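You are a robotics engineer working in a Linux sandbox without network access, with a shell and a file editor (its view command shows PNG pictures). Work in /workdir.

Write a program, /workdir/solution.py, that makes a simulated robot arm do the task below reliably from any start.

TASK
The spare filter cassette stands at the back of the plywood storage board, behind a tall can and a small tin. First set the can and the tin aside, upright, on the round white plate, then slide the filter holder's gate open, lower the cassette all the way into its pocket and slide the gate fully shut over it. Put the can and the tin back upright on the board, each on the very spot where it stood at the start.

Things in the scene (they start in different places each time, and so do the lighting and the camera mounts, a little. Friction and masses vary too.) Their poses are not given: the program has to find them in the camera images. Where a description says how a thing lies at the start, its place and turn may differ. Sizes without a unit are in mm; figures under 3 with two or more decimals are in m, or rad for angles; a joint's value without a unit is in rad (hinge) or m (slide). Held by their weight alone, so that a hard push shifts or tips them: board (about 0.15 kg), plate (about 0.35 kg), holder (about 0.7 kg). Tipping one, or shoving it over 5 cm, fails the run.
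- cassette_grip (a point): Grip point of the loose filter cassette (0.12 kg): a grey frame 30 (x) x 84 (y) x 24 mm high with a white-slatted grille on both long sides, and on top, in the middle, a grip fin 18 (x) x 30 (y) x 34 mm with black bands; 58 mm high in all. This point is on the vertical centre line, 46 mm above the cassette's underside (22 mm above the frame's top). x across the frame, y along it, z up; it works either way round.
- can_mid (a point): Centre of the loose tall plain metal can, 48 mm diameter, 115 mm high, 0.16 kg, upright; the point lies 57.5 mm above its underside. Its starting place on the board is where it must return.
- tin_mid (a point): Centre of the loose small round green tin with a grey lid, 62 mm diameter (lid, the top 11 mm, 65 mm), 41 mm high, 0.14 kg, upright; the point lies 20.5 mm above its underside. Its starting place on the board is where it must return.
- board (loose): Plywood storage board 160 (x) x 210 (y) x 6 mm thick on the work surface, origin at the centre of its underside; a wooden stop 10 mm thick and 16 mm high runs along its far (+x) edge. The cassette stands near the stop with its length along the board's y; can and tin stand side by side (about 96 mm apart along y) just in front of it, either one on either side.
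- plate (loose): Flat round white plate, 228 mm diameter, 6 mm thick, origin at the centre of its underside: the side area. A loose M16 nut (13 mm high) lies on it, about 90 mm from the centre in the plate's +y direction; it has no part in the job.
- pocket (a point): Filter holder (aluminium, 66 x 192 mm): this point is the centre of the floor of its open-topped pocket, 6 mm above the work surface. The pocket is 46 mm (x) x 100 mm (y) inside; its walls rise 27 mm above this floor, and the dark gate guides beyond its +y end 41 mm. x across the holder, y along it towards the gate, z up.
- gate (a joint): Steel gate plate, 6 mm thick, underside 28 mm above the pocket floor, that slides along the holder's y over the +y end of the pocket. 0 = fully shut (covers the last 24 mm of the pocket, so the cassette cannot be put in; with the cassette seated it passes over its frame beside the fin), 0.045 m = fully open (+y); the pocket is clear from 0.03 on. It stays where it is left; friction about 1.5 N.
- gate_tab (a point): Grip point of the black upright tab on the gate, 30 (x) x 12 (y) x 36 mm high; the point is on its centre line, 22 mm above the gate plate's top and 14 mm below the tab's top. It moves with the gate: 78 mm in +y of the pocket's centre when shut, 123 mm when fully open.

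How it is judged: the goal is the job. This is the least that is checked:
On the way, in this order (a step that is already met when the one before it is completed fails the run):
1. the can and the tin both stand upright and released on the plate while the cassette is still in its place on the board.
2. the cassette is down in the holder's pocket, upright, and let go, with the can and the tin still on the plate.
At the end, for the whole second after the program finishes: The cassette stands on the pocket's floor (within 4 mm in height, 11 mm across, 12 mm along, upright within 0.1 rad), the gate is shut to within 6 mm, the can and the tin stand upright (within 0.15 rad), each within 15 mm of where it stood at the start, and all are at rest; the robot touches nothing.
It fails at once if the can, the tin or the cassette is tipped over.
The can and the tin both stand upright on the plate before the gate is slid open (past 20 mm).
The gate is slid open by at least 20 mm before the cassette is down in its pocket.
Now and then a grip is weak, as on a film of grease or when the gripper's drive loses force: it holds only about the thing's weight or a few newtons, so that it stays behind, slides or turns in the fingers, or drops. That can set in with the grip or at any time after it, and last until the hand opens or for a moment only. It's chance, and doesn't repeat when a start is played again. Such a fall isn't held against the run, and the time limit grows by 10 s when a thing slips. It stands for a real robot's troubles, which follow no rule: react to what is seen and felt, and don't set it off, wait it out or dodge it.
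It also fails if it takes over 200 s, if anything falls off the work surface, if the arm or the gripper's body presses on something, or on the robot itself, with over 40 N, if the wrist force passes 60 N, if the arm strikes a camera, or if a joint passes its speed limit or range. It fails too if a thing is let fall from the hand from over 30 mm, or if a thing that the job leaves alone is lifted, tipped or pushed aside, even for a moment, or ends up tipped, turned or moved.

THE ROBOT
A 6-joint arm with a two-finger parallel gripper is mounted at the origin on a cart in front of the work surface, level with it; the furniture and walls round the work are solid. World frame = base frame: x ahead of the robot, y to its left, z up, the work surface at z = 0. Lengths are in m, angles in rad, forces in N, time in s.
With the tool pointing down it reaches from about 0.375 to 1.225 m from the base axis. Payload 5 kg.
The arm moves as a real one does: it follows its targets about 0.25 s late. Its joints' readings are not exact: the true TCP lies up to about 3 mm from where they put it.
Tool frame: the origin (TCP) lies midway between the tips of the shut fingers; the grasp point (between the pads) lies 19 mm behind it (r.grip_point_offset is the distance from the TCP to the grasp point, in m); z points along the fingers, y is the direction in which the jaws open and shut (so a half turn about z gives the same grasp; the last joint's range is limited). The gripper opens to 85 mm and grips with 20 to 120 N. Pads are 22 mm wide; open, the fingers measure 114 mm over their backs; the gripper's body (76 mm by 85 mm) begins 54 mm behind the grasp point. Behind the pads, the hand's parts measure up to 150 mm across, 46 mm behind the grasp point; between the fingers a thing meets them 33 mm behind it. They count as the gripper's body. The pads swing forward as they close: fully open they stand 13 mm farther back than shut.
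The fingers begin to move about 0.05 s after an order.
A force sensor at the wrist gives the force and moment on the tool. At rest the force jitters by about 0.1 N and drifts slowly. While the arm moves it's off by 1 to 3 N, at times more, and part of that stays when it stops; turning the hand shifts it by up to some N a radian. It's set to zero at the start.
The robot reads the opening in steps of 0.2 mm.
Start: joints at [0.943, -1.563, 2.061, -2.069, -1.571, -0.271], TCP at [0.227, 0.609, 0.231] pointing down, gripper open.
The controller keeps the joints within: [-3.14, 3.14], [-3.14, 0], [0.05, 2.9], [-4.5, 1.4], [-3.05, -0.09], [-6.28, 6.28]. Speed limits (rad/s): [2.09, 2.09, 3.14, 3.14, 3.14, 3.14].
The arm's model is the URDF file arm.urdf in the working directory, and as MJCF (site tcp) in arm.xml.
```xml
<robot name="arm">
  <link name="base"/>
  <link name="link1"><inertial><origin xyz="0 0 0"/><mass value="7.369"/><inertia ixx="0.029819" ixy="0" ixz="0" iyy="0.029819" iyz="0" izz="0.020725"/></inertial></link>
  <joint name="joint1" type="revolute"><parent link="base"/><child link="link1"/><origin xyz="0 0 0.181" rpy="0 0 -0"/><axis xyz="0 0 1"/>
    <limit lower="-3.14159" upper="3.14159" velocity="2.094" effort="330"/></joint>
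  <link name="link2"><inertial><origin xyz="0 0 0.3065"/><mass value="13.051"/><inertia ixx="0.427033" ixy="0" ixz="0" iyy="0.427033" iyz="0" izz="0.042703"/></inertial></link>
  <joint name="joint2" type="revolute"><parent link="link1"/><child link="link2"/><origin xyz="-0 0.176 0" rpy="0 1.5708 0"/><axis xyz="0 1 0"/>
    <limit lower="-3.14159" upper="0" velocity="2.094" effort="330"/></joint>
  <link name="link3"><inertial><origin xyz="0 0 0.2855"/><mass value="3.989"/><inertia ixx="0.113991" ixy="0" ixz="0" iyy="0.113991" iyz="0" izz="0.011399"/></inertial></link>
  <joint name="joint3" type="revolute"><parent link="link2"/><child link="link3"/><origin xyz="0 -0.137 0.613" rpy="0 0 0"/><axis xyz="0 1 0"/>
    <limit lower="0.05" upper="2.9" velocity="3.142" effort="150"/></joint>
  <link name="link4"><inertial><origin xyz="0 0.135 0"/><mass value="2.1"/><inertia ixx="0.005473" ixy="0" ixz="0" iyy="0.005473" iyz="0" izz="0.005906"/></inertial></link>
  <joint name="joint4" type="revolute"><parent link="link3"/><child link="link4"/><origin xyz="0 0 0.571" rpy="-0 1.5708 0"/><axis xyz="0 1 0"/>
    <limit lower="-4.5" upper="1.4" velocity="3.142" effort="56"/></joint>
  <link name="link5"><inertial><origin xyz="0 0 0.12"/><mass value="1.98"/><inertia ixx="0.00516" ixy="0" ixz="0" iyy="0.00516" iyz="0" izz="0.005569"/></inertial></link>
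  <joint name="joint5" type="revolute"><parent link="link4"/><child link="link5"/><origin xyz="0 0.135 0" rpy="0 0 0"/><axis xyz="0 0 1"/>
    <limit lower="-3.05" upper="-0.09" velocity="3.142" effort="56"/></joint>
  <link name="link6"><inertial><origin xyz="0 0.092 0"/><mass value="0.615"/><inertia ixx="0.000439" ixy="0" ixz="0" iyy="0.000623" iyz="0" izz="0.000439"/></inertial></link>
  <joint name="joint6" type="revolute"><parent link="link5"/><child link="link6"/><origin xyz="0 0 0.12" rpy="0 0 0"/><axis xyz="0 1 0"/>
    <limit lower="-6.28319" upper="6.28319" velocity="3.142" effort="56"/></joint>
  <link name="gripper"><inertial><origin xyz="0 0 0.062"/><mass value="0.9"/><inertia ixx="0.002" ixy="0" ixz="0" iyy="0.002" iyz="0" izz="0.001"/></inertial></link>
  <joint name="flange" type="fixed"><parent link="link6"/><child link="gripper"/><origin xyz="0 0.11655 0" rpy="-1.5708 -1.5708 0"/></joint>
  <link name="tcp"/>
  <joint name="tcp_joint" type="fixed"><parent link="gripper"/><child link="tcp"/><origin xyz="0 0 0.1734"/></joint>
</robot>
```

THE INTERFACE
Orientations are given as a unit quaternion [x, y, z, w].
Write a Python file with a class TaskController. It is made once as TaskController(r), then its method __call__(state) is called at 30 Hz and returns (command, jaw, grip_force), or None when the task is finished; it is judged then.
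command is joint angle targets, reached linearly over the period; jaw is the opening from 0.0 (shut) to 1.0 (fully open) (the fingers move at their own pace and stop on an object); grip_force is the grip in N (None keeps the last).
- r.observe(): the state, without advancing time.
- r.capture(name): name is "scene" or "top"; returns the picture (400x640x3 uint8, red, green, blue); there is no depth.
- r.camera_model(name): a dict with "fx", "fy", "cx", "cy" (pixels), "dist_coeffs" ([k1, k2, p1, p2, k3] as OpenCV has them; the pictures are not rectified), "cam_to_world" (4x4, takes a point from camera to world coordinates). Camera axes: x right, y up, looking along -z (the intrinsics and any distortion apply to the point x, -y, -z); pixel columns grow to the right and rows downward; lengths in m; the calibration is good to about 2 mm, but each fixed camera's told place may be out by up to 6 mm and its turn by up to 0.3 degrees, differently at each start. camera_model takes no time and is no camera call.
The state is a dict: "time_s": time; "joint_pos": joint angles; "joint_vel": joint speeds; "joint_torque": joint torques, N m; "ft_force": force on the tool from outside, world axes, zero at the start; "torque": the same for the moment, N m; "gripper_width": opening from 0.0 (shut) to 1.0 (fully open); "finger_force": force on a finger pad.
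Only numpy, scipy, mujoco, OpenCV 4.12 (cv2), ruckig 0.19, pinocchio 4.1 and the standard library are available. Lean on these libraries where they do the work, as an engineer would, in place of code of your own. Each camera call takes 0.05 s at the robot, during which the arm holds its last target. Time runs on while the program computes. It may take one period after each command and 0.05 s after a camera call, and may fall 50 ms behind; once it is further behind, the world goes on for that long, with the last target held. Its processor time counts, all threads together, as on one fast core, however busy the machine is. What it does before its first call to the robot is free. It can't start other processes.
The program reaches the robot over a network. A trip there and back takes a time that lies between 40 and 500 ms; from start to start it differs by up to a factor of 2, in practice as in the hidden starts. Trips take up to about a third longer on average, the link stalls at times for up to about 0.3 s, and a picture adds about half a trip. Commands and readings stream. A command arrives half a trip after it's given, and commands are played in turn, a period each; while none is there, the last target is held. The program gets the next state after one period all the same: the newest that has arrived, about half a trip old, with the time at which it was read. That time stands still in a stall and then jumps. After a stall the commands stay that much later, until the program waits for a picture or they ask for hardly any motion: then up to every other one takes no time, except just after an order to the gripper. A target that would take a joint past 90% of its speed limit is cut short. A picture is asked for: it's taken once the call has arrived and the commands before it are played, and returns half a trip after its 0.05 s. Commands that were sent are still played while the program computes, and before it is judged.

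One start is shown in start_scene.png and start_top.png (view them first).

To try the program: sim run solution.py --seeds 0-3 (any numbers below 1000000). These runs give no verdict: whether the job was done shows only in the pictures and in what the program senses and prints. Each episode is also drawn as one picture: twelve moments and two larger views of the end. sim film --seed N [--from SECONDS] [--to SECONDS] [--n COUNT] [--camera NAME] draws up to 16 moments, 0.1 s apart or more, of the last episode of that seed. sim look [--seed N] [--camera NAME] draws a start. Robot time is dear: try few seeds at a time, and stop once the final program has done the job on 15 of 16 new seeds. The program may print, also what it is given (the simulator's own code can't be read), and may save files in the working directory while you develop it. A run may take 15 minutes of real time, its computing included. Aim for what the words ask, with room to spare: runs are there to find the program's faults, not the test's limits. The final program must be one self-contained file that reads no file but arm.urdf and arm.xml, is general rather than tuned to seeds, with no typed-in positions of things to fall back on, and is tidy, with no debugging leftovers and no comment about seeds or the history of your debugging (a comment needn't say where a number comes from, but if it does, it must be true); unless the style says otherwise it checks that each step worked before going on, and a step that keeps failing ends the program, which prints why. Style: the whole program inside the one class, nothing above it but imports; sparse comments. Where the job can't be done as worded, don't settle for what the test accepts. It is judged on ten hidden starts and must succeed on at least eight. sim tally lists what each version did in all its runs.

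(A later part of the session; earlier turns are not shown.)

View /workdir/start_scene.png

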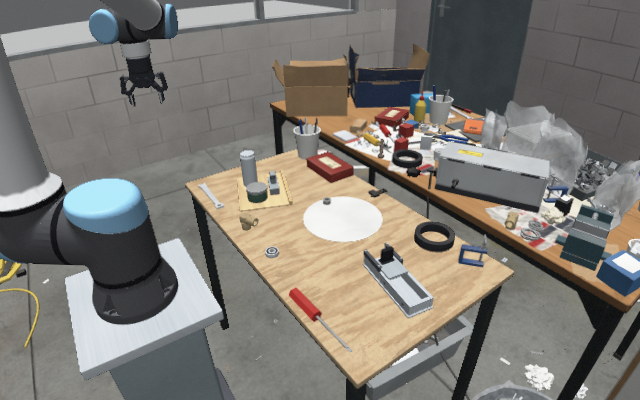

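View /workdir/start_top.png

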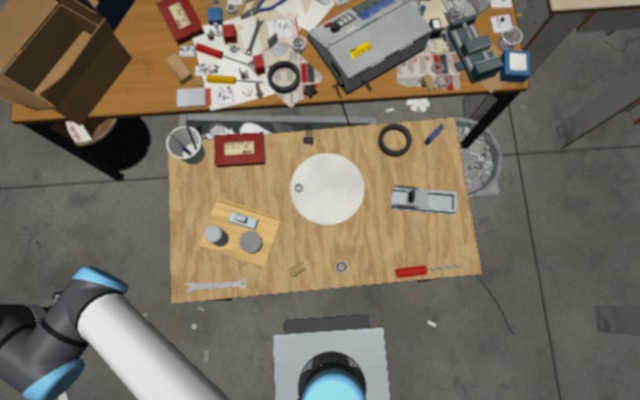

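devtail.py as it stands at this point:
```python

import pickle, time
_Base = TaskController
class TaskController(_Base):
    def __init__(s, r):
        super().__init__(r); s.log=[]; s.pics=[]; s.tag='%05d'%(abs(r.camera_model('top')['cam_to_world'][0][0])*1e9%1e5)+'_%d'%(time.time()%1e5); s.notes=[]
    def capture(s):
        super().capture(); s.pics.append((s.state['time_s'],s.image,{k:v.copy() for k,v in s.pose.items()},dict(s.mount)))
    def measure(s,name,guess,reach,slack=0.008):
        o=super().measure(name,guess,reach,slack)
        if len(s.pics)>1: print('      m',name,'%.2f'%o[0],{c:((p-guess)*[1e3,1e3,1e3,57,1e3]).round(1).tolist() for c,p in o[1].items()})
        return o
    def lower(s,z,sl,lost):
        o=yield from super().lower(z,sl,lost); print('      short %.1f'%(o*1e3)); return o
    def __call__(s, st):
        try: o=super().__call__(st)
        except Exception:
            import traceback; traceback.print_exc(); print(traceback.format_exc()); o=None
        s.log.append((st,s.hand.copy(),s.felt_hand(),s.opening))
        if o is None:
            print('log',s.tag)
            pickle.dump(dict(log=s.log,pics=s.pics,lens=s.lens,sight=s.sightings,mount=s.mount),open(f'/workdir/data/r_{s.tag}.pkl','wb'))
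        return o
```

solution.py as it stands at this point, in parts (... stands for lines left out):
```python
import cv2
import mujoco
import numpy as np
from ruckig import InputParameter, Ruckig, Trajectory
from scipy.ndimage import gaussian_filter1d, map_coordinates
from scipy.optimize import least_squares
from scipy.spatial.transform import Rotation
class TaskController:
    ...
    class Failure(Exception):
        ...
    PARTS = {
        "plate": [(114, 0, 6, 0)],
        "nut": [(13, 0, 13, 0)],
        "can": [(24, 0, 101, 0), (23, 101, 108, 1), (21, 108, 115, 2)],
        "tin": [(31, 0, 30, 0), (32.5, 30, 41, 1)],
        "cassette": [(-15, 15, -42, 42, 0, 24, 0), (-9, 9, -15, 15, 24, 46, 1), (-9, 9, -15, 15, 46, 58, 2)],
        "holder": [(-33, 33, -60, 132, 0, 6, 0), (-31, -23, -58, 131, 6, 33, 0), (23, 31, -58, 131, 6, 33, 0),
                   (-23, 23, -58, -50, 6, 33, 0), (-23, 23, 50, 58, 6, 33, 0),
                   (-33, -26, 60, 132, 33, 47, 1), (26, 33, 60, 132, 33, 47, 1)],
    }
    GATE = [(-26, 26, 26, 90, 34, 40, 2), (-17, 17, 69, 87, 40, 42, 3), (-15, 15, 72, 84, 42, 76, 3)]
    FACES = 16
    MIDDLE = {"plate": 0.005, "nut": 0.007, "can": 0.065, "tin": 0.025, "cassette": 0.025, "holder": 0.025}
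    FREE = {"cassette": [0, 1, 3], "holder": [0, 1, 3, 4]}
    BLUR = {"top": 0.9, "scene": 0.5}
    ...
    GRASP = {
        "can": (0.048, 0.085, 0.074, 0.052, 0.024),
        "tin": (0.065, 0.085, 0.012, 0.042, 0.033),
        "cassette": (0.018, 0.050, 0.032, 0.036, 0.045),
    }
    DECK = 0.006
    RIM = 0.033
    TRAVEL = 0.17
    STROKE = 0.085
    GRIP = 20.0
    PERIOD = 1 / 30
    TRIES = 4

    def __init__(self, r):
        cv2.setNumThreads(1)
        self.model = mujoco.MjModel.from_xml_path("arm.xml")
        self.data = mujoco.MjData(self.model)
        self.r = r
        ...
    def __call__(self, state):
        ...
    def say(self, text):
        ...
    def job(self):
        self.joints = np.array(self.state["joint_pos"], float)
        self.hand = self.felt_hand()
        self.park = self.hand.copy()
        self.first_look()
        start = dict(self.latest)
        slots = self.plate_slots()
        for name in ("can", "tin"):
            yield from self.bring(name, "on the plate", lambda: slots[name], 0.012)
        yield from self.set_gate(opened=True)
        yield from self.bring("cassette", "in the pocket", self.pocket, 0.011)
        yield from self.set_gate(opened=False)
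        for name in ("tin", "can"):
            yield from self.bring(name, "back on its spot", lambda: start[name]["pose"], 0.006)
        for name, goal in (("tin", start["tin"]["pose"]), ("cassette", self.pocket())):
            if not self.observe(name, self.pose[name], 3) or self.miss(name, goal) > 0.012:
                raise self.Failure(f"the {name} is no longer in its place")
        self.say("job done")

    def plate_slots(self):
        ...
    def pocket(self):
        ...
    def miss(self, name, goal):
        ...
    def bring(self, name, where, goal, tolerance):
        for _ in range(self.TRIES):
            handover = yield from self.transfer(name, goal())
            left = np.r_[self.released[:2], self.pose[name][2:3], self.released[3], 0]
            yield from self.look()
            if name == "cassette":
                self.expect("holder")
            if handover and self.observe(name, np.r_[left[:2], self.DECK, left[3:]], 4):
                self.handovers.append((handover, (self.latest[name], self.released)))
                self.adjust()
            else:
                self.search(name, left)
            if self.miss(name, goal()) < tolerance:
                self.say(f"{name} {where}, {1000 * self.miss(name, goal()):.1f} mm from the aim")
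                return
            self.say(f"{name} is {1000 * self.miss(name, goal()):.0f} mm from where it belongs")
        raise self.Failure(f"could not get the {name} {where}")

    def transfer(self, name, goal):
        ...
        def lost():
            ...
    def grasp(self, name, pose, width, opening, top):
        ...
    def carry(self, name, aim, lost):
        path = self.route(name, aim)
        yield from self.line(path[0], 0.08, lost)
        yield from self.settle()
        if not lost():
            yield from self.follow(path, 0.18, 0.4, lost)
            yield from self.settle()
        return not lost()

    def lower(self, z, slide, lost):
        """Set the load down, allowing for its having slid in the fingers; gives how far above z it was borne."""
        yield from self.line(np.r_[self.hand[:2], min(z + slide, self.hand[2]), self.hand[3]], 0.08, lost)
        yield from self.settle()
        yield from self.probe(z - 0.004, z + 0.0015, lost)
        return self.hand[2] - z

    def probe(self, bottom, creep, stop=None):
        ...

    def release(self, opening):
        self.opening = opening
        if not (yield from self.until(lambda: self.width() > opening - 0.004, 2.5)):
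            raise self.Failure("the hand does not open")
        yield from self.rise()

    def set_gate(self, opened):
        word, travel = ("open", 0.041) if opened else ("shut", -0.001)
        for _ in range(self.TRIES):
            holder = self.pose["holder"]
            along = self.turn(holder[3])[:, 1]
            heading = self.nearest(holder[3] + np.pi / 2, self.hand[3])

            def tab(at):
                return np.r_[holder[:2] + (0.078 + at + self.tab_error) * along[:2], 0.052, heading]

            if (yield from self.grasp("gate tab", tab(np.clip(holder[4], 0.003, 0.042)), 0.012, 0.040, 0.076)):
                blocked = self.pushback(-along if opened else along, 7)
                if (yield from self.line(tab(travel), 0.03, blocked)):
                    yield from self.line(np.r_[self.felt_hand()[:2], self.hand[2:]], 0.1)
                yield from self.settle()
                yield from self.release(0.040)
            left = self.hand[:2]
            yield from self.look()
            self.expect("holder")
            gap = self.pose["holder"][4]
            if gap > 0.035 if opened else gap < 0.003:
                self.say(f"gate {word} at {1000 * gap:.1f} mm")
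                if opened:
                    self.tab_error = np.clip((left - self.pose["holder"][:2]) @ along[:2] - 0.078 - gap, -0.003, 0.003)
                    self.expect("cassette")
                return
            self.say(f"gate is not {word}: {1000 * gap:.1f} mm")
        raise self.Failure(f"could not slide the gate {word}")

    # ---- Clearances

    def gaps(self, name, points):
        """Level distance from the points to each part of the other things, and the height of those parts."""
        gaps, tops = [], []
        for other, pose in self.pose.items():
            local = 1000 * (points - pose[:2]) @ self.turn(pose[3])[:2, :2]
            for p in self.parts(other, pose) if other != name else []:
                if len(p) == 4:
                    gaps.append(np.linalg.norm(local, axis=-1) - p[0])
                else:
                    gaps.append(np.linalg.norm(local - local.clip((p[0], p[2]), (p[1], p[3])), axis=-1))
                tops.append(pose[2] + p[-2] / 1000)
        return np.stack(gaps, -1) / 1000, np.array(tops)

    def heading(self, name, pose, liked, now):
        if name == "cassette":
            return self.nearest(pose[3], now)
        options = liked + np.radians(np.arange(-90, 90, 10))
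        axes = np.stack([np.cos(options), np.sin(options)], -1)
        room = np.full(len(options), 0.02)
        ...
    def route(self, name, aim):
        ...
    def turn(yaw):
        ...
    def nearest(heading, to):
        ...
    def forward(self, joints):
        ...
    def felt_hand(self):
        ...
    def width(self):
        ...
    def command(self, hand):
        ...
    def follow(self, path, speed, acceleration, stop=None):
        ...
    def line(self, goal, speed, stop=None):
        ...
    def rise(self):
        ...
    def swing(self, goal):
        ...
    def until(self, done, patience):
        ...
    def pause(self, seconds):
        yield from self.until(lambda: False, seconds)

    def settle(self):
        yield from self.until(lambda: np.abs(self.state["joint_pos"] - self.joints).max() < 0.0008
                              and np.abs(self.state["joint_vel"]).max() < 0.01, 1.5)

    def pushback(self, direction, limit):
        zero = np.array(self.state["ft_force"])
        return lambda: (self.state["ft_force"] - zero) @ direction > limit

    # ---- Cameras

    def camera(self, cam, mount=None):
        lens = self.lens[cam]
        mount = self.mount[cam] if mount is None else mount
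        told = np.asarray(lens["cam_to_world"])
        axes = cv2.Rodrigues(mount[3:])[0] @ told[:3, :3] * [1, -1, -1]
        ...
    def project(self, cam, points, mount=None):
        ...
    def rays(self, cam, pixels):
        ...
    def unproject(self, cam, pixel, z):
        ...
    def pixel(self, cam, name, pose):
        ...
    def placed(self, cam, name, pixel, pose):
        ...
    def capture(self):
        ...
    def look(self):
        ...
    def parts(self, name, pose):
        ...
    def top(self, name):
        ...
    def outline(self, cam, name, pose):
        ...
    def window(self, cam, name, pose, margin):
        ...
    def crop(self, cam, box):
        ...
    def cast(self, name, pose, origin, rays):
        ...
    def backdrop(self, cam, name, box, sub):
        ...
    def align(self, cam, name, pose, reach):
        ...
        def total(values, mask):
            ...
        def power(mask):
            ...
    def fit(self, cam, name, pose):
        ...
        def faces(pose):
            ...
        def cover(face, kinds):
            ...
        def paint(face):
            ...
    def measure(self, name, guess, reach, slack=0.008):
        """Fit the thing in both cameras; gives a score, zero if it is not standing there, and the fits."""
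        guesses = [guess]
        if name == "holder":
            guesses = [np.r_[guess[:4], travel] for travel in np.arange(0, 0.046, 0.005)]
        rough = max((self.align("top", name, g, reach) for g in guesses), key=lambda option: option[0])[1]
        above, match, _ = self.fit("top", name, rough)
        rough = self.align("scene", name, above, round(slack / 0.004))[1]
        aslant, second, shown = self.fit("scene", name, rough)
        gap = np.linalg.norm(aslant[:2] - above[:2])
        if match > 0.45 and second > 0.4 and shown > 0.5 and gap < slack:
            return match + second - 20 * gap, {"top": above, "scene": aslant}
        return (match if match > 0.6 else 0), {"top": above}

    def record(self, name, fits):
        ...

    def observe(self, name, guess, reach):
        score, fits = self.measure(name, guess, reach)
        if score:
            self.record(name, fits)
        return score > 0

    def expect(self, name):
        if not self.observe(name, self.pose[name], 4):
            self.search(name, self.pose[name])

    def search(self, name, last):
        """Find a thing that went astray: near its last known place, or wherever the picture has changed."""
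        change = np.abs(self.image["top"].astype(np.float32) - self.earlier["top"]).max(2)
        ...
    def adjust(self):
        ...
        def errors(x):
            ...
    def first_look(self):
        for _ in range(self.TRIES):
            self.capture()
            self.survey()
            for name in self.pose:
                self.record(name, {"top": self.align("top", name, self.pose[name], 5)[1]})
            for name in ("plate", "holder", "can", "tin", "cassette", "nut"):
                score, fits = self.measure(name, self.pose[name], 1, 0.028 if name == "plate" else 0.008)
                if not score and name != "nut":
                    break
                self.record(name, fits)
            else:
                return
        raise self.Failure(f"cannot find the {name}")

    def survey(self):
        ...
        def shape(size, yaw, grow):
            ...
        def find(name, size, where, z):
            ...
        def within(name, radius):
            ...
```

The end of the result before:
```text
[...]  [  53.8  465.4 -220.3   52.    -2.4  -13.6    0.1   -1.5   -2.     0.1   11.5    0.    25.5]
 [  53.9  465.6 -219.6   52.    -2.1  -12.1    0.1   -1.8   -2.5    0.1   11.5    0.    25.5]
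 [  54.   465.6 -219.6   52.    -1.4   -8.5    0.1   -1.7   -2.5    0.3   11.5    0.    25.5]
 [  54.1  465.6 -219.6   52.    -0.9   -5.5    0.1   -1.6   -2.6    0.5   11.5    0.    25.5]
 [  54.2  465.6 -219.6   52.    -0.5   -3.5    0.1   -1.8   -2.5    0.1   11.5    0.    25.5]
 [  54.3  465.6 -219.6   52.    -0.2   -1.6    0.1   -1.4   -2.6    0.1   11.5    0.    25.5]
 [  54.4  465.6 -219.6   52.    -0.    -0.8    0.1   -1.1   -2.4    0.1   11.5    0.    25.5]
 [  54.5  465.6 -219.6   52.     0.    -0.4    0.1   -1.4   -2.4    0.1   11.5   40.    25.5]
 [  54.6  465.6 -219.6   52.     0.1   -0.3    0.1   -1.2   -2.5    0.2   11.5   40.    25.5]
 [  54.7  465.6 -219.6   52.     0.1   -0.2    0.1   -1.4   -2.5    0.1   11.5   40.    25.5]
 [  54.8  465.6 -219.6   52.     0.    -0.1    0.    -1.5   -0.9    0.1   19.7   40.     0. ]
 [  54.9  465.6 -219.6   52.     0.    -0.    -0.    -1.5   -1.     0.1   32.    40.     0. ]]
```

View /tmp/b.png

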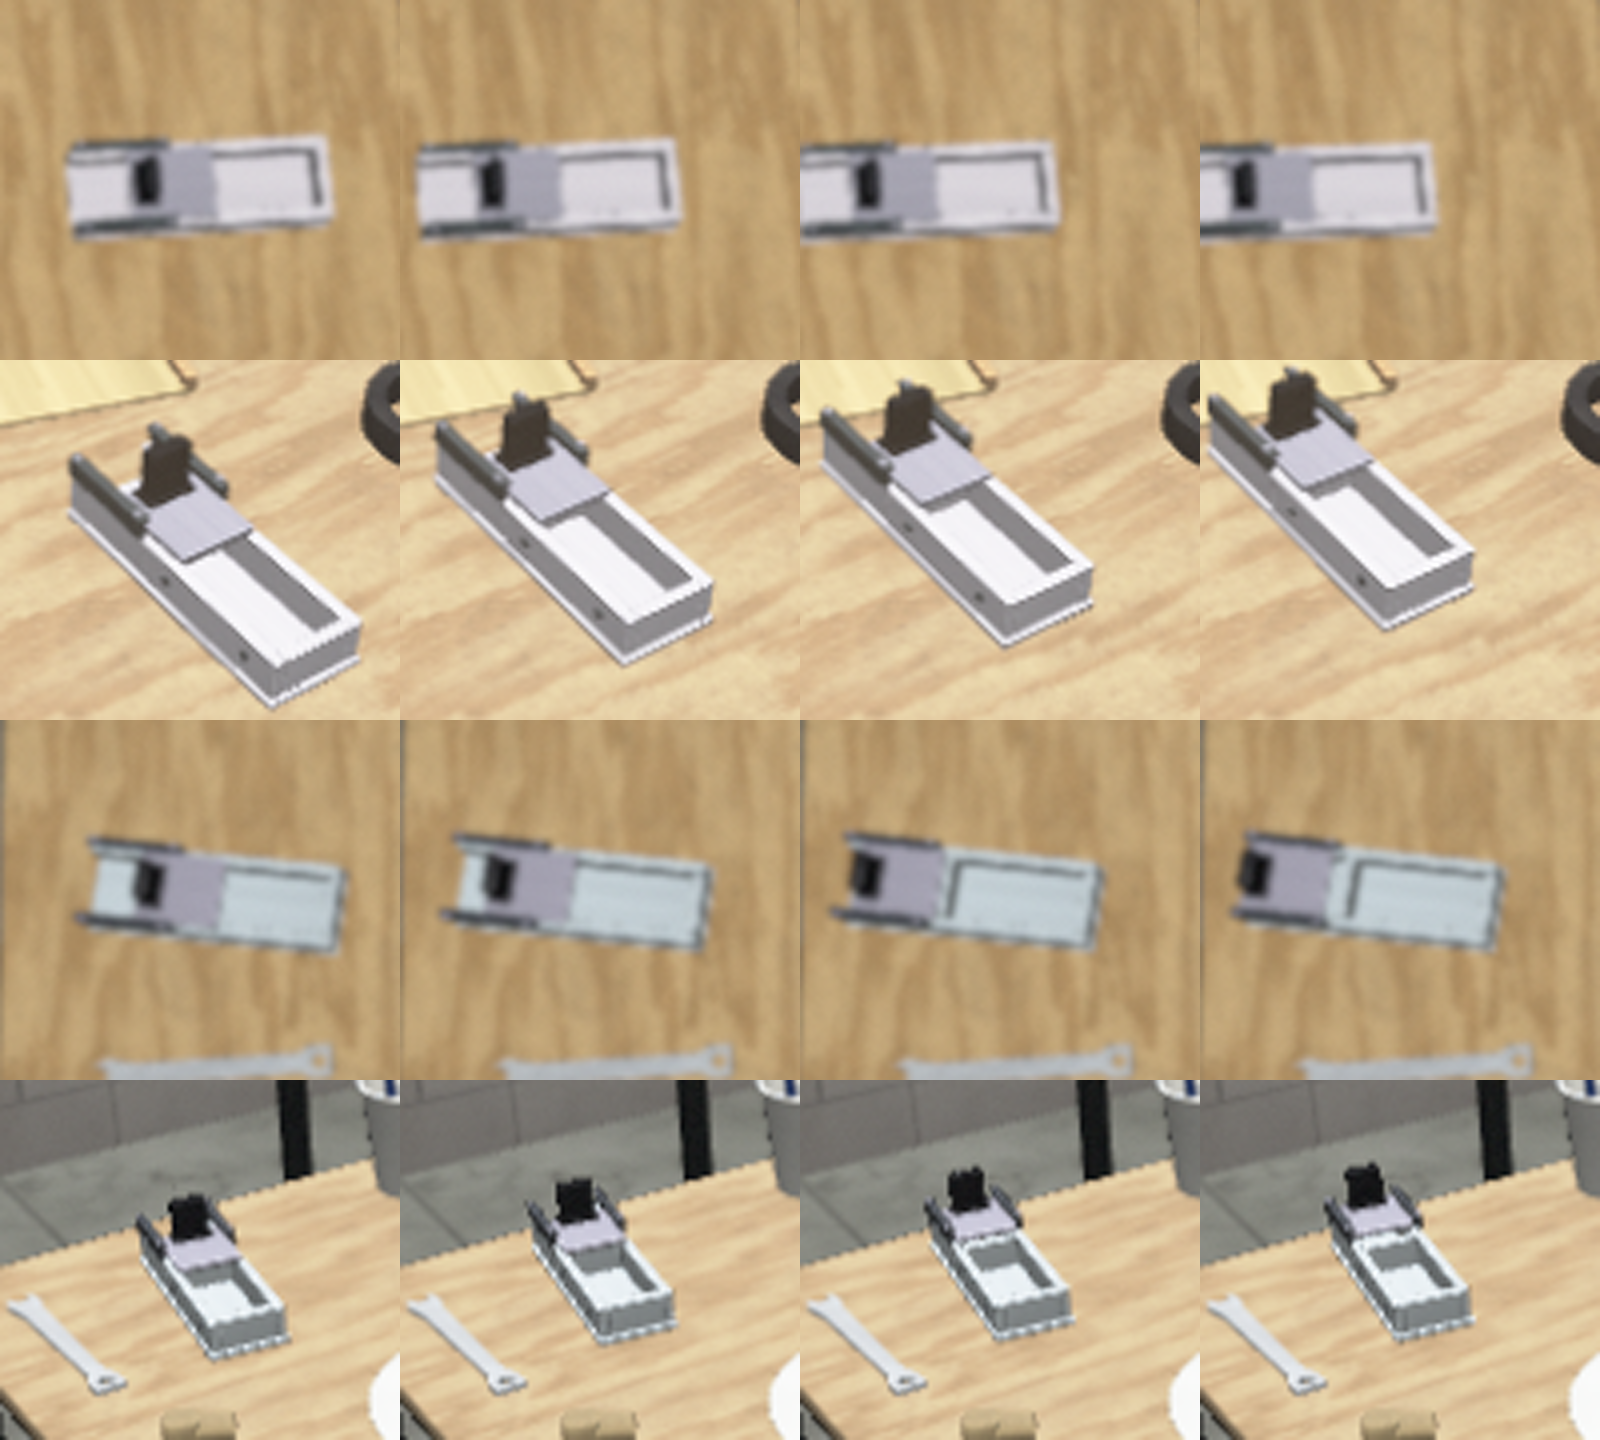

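```bash
cd /workdir; python - <<'E'
s=open('solution.py').read()
def rep(a,b):
    global s
    assert s.count(a)==1,(s.count(a),a)
    s=s.replace(a,b)
i=s.index("    def set_gate(");j=s.index("    # ---- Clearances")
s=s[:i]+'''    def set_gate(self, opened):
        word, travel = ("open", 0.042) if opened else ("shut", -0.001)
        origin = self.pose["holder"]
        for _ in range(self.TRIES):
            holder = self.pose["holder"]
            along = self.turn(holder[3])[:2, 1]
            tab, end = (holder[:2] + (0.078 + at + self.tab_error) * along for at in (np.clip(holder[4], 0.002, 0.043), travel))
            heading = self.nearest(holder[3] + np.pi / 2, self.hand[3])
            if (yield from self.grasp("gate tab", np.r_[tab, 0.052, heading], 0.012, 0.040, 0.076)):
                yield from self.slide(end)
                yield from self.release(0.040)
            left = self.hand[:2]
            yield from self.look()
            self.expect("holder", 15)
            gap = self.pose["holder"][4]
            if gap > 0.034 if opened else gap < 0.003:
                self.say(f"gate {word} at {1000 * gap:.1f} mm")
                self.tab_error = np.clip((left - self.pose["holder"][:2]) @ along - 0.078 - gap, -0.003, 0.003)
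                return
            self.say(f"gate is not {word}: {1000 * gap:.1f} mm")
            if self.miss("holder", origin) + abs(travel - gap) > 0.048 and self.miss("holder", origin) > 0.015:
                raise self.Failure("the holder slides along with its gate")
        raise self.Failure(f"could not slide the gate {word}")

    def slide(self, end):
        """Move the tab while bearing down on it: unloaded, the holder can slide as easily as its gate."""
        zero, level, patience = np.array(self.state["ft_force"]), self.hand[2], self.state["time_s"] + 3
        self.command(self.hand - [0, 0, 0.0005, 0])
        moving = False
        while np.linalg.norm(end - self.felt_hand()[:2]) > 0.001:
            force = self.state["ft_force"] - zero
            if not moving and force[2] > 0.7 * self.PRESS:
                moving, zero[:2], patience = True, self.state["ft_force"][:2], self.state["time_s"] + 4
            elif self.state["time_s"] > patience or moving and (force[2] < 0.3 * self.PRESS or np.hypot(*force[:2]) > 12):
                self.say(f"the gate is not following: {force.round(1)} N")
                self.command(np.r_[self.felt_hand()[:2], self.hand[2:]])
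                break
            rest = end - self.hand[:2]
            step = moving * rest * min(1, 0.025 * self.PERIOD / (np.linalg.norm(rest) + 1e-9))
            z = np.clip(self.hand[2] + 5e-5 * (force[2] - self.PRESS) * self.PERIOD, level - 0.004, level)
            self.command(np.r_[self.hand[:2] + step, z, self.hand[3]])
            yield
        yield from self.pause(0.2)

'''+s[j:]
i=s.index("    def pushback(");j=s.index("    # ---- Cameras")
s=s[:i]+s[j:]
rep("    GRIP = 20.0\n","    GRIP = 20.0\n    PRESS = 14.0\n")
rep('''        yield from self.bring("cassette", "in''','''        self.expect("cassette", 4)
        yield from self.bring("cassette", "in''')
rep('''                self.expect("holder")
''','''                self.expect("holder", 4)
''')
rep('''    def expect(self, name):
        if not self.observe(name, self.pose[name], 4):''','''    def expect(self, name, reach):
        if not self.observe(name, self.pose[name], reach):''')
rep('''        if score:
            self.record(name, fits)
        return score > 0''','''        if score > 0.8:
            self.record(name, fits)
        return score > 0.8''')
rep("gap = np.linalg.norm(aslant[:2] - above[:2])","gap = np.linalg.norm((aslant - above)[[0, 1, 4]])")
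rep('''            yield from self.follow(path, 0.18, 0.4, lost)
            yield from self.settle()
''','''            yield from self.follow(path, 0.18, 0.4, lost)
''')
rep('''        for name, goal in (("tin", start["tin"]["pose"]), ("cassette", self.pocket())):
            if not self.observe(name, self.pose[name], 3) or self.miss(name, goal) > 0.012:
''','''        for name, goal in (("tin", start["tin"]["pose"]), ("cassette", self.pocket())):
            self.expect(name, 3)
            if self.miss(name, goal) > 0.012:
''')
open('solution.py','w').write(s)
s=open('devtail.py').read()
s=s.replace("        o=super().measure(name,guess,reach,slack)\n","        s.ms=[];o=super().measure(name,guess,reach,slack)\n").replace("'%.2f'%o[0],","'%.2f'%o[0],s.ms,").replace("    def lower(","""    ms=[]
    def fit(s,*a):
        o=super().fit(*a); s.ms.append(round(float(o[1]),2)); return o
    def lower(""",1)
open('devtail.py','w').write(s)
E
cat solution.py devtail.py > dev.py; time sim run dev.py --seeds 4-7
```

```text
seed 4: ran (133.13 s, 3.31 s of it while the program computed)
  peaks (forces smoothed over 0.04 s; joint_speed as a share of its limit): {'wrist_N': 23.49, 'joint_speed': 0.61}
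  printed:
          short 0.3
          m can 1.74 [0.9, 0.86] {'top': [-6.3, 0.1, 0.0, 0.0, 0.0], 'scene': [-7.0, 0.6, 0.0, 0.0, 0.0]}
      20.7 s  can on the plate, 2.7 mm from the aim
          short 0.6
          m tin 1.76 [0.92, 0.88] {'top': [-1.5, -2.9, 0.0, 0.0, 0.0], 'scene': [-1.3, -0.9, 0.0, 0.0, 0.0]}
      42.3 s  tin on the plate, 1.9 mm from the aim
          m holder 1.77 [0.91, 0.88] {'top': [-0.5, 0.4, 0.0, -0.4, 40.4], 'scene': [0.2, -0.1, 0.0, -0.4, 40.9]}
      55.8 s  gate open at 42.7 mm
          m cassette 1.70 [0.91, 0.81] {'top': [0.1, 0.1, 0.0, -0.2, 0.0], 'scene': [0.8, 0.3, 0.0, -1.7, 0.0]}
          short 0.4
          m holder 1.37 [0.7, 0.69] {'top': [-0.3, 0.4, 0.0, -0.1, -0.5], 'scene': [0.1, -0.0, 0.0, -0.1, 0.1]}
          m cassette 1.55 [0.78, 0.77] {'top': [-0.1, 1.1, 0.0, 0.1, 0.0], 'scene': [0.1, 0.6, 0.0, -0.6, 0.0]}
      76.8 s  cassette in the pocket, 0.7 mm from the aim
          m holder 1.73 [0.88, 0.86] {'top': [-0.3, -0.5, 0.0, -0.5, -42.2], 'scene': [-0.0, -0.6, 0.0, -0.5, -42.4]}
      90.4 s  gate shut at 0.2 mm
          short 0.5
          m tin 1.84 [0.95, 0.9] {'top': [-0.9, 0.9, 0.0, 0.0, 0.0], 'scene': [-0.7, 0.5, 0.0, 0.0, 0.0]}
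     111.8 s  tin back on its spot, 1.0 mm from the aim
          short 0.6
          m can 1.79 [0.94, 0.86] {'top': [-0.2, 1.5, 0.0, 0.0, 0.0], 'scene': [-0.9, 1.9, 0.0, 0.0, 0.0]}
     131.2 s  can back on its spot, 1.4 mm from the aim
          m tin 1.84 [0.95, 0.9] {'top': [-0.1, 0.1, 0.0, 0.0, 0.0], 'scene': [0.2, 0.1, 0.0, 0.0, 0.0]}
          m cassette 1.48 [0.71, 0.77] {'top': [0.3, -0.1, 0.0, -1.5, 0.0], 'scene': [-0.1, -0.2, 0.0, -1.2, 0.0]}
     131.2 s  job done
    log 56179_19301
seed 5: ran (140.78 s, 3.27 s of it while the program computed)
  peaks (forces smoothed over 0.04 s; joint_speed as a share of its limit): {'wrist_N': 20.97, 'joint_speed': 0.62}
  printed:
          short 0.4
          m can 1.72 [0.9, 0.85] {'top': [-3.1, 3.4, 0.0, 0.0, 0.0], 'scene': [-3.2, 4.7, 0.0, 0.0, 0.0]}
      22.7 s  can on the plate, 3.3 mm from the aim
          short 0.7
          m tin 1.79 [0.93, 0.87] {'top': [-1.2, -1.1, 0.0, 0.0, 0.0], 'scene': [-0.9, -1.3, 0.0, 0.0, 0.0]}
      43.2 s  tin on the plate, 1.1 mm from the aim
          m holder 1.75 [0.92, 0.86] {'top': [0.7, -0.2, 0.0, -0.4, 39.2], 'scene': [-0.6, -0.5, 0.0, -0.3, 39.8]}
      54.8 s  gate open at 39.5 mm
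          m cassette 1.64 [0.87, 0.8] {'top': [-0.0, -0.1, 0.0, -0.0, 0.0], 'scene': [1.3, -0.7, 0.0, -0.9, 0.0]}
          short -4.0
          m holder 1.53 [0.8, 0.75] {'top': [0.6, -0.3, 0.0, 0.1, -0.1], 'scene': [-0.6, -0.4, 0.0, -0.0, 0.4]}
          m cassette 1.30 [0.72, 0.6] {'top': [-0.2, -2.3, 0.0, -0.7, 0.0], 'scene': [-0.9, -2.6, 0.0, -1.4, 0.0]}
      82.9 s  cassette in the pocket, 1.9 mm from the aim
          m holder 1.70 [0.9, 0.82] {'top': [0.1, -0.1, 0.0, -0.5, -40.1], 'scene': [-0.3, -0.1, 0.0, -0.3, -40.3]}
      95.4 s  gate shut at -0.5 mm
          short 0.5
          m tin 1.84 [0.95, 0.9] {'top': [-0.3, -0.4, 0.0, 0.0, 0.0], 'scene': [-0.1, -0.9, 0.0, 0.0, 0.0]}
     117.5 s  tin back on its spot, 0.6 mm from the aim
          short 0.7
          m can 1.72 [0.93, 0.85] {'top': [1.5, 0.2, 0.0, 0.0, 0.0], 'scene': [3.1, 2.6, 0.0, 0.0, 0.0]}
     138.6 s  can back on its spot, 1.9 mm from the aim
          m tin 1.79 [0.95, 0.87] {'top': [-0.1, 0.3, 0.0, 0.0, 0.0], 'scene': [-0.1, -0.8, 0.0, 0.0, 0.0]}
          m cassette 1.32 [0.71, 0.63] {'top': [0.2, -0.1, 0.0, -0.5, 0.0], 'scene': [-0.3, -0.5, 0.0, -1.2, 0.0]}
     138.6 s  job done
    log 34256_19301
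seed 6: ran (135.32 s, 3.41 s of it while the program computed)
  peaks (forces smoothed over 0.04 s; joint_speed as a share of its limit): {'wrist_N': 21.15, 'joint_speed': 0.66}
  printed:
          short 0.2
          m can 1.77 [0.91, 0.88] {'top': [-3.9, 6.5, 0.0, 0.0, 0.0], 'scene': [-4.0, 7.6, 0.0, 0.0, 0.0]}
      22.5 s  can on the plate, 5.3 mm from the aim
          short 1.0
          m tin 1.82 [0.92, 0.91] {'top': [-1.5, -0.5, 0.0, 0.0, 0.0], 'scene': [-1.0, -0.6, 0.0, 0.0, 0.0]}
      44.3 s  tin on the plate, 0.4 mm from the aim
          m holder 1.76 [0.9, 0.88] {'top': [0.6, 0.3, 0.0, -0.2, 34.9], 'scene': [0.5, -0.3, 0.0, -0.4, 35.3]}
      56.3 s  gate open at 39.6 mm
          m cassette 1.75 [0.93, 0.84] {'top': [0.0, 0.1, 0.0, 0.0, 0.0], 'scene': [0.4, 0.3, 0.0, 0.2, 0.0]}
          short 0.4
          m holder 1.55 [0.78, 0.78] {'top': [-0.2, -0.2, 0.0, -0.0, 0.0], 'scene': [-0.3, -0.7, 0.0, -0.3, 0.6]}
          m cassette 1.34 [0.76, 0.61] {'top': [-2.0, -1.2, 0.0, -0.5, 0.0], 'scene': [-2.6, -2.5, 0.0, -0.9, 0.0]}
      78.3 s  cassette in the pocket, 1.7 mm from the aim
          m holder 1.71 [0.89, 0.83] {'top': [0.6, -0.4, 0.0, -0.2, -39.8], 'scene': [0.7, 0.1, 0.0, -0.3, -40.2]}
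      90.5 s  gate shut at -0.1 mm
          short 0.3
          m tin 1.84 [0.94, 0.91] {'top': [2.2, -0.2, 0.0, 0.0, 0.0], 'scene': [1.8, -0.5, 0.0, 0.0, 0.0]}
     113.0 s  tin back on its spot, 1.5 mm from the aim
          short 0.8
          m can 1.78 [0.95, 0.88] {'top': [2.6, -0.7, 0.0, 0.0, 0.0], 'scene': [3.5, 2.0, 0.0, 0.0, 0.0]}
     133.3 s  can back on its spot, 2.4 mm from the aim
          m tin 1.83 [0.94, 0.91] {'top': [0.3, 0.3, 0.0, 0.0, 0.0], 'scene': [0.1, -0.2, 0.0, 0.0, 0.0]}
          m cassette 1.37 [0.73, 0.64] {'top': [-0.0, -0.1, 0.0, -0.0, 0.0], 'scene': [-0.1, -0.4, 0.0, 0.2, 0.0]}
     133.3 s  job done
    log 73185_19301
seed 7: ran (153.85 s, 5.57 s of it while the program computed)
  peaks (forces smoothed over 0.04 s; joint_speed as a share of its limit): {'wrist_N': 19.91, 'joint_speed': 0.63}
  printed:
          short 0.1
          m can 1.74 [0.91, 0.86] {'top': [-5.1, 1.2, 0.0, 0.0, 0.0], 'scene': [-3.8, 2.0, 0.0, 0.0, 0.0]}
      23.0 s  can on the plate, 2.5 mm from the aim
          short 0.7
          m tin 1.75 [0.92, 0.88] {'top': [-1.5, -1.2, 0.0, 0.0, 0.0], 'scene': [0.0, 0.6, 0.0, 0.0, 0.0]}
      46.1 s  tin on the plate, 0.9 mm from the aim
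          m holder 1.76 [0.91, 0.88] {'top': [0.3, -0.3, 0.0, -0.1, 38.8], 'scene': [-0.5, -1.0, 0.0, -0.5, 39.7]}
      59.4 s  gate open at 42.5 mm
          m cassette 1.73 [0.91, 0.83] {'top': [0.3, 0.3, 0.0, -0.0, 0.0], 'scene': [0.2, -0.1, 0.0, -1.2, 0.0]}
      67.1 s  poor grip on the cassette: 18 mm, 4 N
          m holder 1.76 [0.91, 0.88] {'top': [0.2, -0.0, 0.0, 0.1, -0.4], 'scene': [-0.5, -0.5, 0.0, -0.2, 0.4]}
          m cassette 1.73 [0.91, 0.83] {'top': [1.0, 0.3, 0.0, -0.1, 0.0], 'scene': [1.3, -0.4, 0.0, -1.5, 0.0]}
          m cassette 1.61 [0.92, 0.84] {'top': [1.1, 0.1, 0.0, -0.1, 0.0], 'scene': [5.5, 6.2, 0.0, -1.2, 0.0]}
          m cassette 0.89 [0.89, 0.41] {'top': [0.9, 0.9, 0.0, -0.0, 0.0]}
      70.4 s  cassette is 203 mm from where it belongs
          short 0.4
          m holder 1.52 [0.78, 0.76] {'top': [-0.1, 0.5, 0.0, -0.1, -0.2], 'scene': [-0.5, -0.3, 0.0, -0.2, 0.7]}
          m cassette 1.34 [0.67, 0.69] {'top': [0.6, -0.8, 0.0, 0.1, 0.0], 'scene': [-0.4, -1.4, 0.0, -0.3, 0.0]}
      91.0 s  cassette in the pocket, 1.0 mm from the aim
          m holder 1.71 [0.88, 0.84] {'top': [0.2, -0.3, 0.0, -0.2, -43.0], 'scene': [-0.1, -0.6, 0.0, -0.6, -43.4]}
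     104.8 s  gate shut at -0.4 mm
          short 0.5
          m tin 1.82 [0.94, 0.89] {'top': [1.0, 0.9, 0.0, 0.0, 0.0], 'scene': [0.7, 0.5, 0.0, 0.0, 0.0]}
     128.0 s  tin back on its spot, 0.9 mm from the aim
          short 0.8
          m can 1.76 [0.95, 0.85] {'top': [1.2, 0.5, 0.0, 0.0, 0.0], 'scene': [1.5, 2.7, 0.0, 0.0, 0.0]}
     149.6 s  can back on its spot, 1.1 mm from the aim
          m tin 1.83 [0.94, 0.89] {'top': [0.2, 0.2, 0.0, 0.0, 0.0], 'scene': [0.0, -0.2, 0.0, 0.0, 0.0]}
          m cassette 0.63 [0.63, 0.58] {'top': [0.1, -1.1, 0.0, -1.2, 0.0]}
          m cassette 0.00 [-0.05, 0.35] {'top': [-2.4, 1.0, 0.0, 0.3, 0.0]}
          m cassette 0.00 [-0.03, 0.36] {'top': [-3.4, 1.0, 0.0, -1.8, 0.0]}
          m cassette 0.00 [-0.12, -0.24] {'top': [-3.6, -1.4, 0.0, -7.2, 0.0]}
          m cassette 0.00 [0.02, 0.12] {'top': [0.1, -2.9, 0.0, 3.4, 0.0]}
          m cassette 0.00 [0.04, 0.1] {'top': [-2.6, -0.8, 0.0, 2.3, 0.0]}
          m cassette 0.00 [0.04, 0.06] {'top': [8.2, -5.6, 0.0, 7.6, 0.0]}
          m cassette 0.00 [0.11, 0.08] {'top': [-10.7, 2.7, 0.0, 0.2, 0.0]}
          m cassette 0.00 [0.11, -0.13] {'top': [-10.6, 2.8, 0.0, -0.8, 0.0]}
          m cassette 0.00 [0.11, 0.36] {'top': [-9.6, -1.8, 0.0, -1.2, 0.0]}
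          m cassette 0.00 [0.36, 0.46] {'top': [-1.7, 0.2, 0.0, 3.5, 0.0]}
          m cassette 0.00 [0.35, 0.46] {'top': [-1.3, 0.6, 0.0, 3.4, 0.0]}
          m cassette 0.00 [0.36, 0.37] {'top': [-1.7, 0.4, 0.0, 3.7, 0.0]}
     149.6 s  giving up: the cassette is not to be seen standing upright
    log 57168_19301
seed 4 drawn, picture: /workdir/pics/film_22_4.png
seed 5 drawn, picture: /workdir/pics/film_22_5.png
seed 6 drawn, picture: /workdir/pics/film_22_6.png
seed 7 drawn, picture: /workdir/pics/film_22_7.png
4 run

real	3m54.337s
user	0m0.035s
sys	0m0.000s
```

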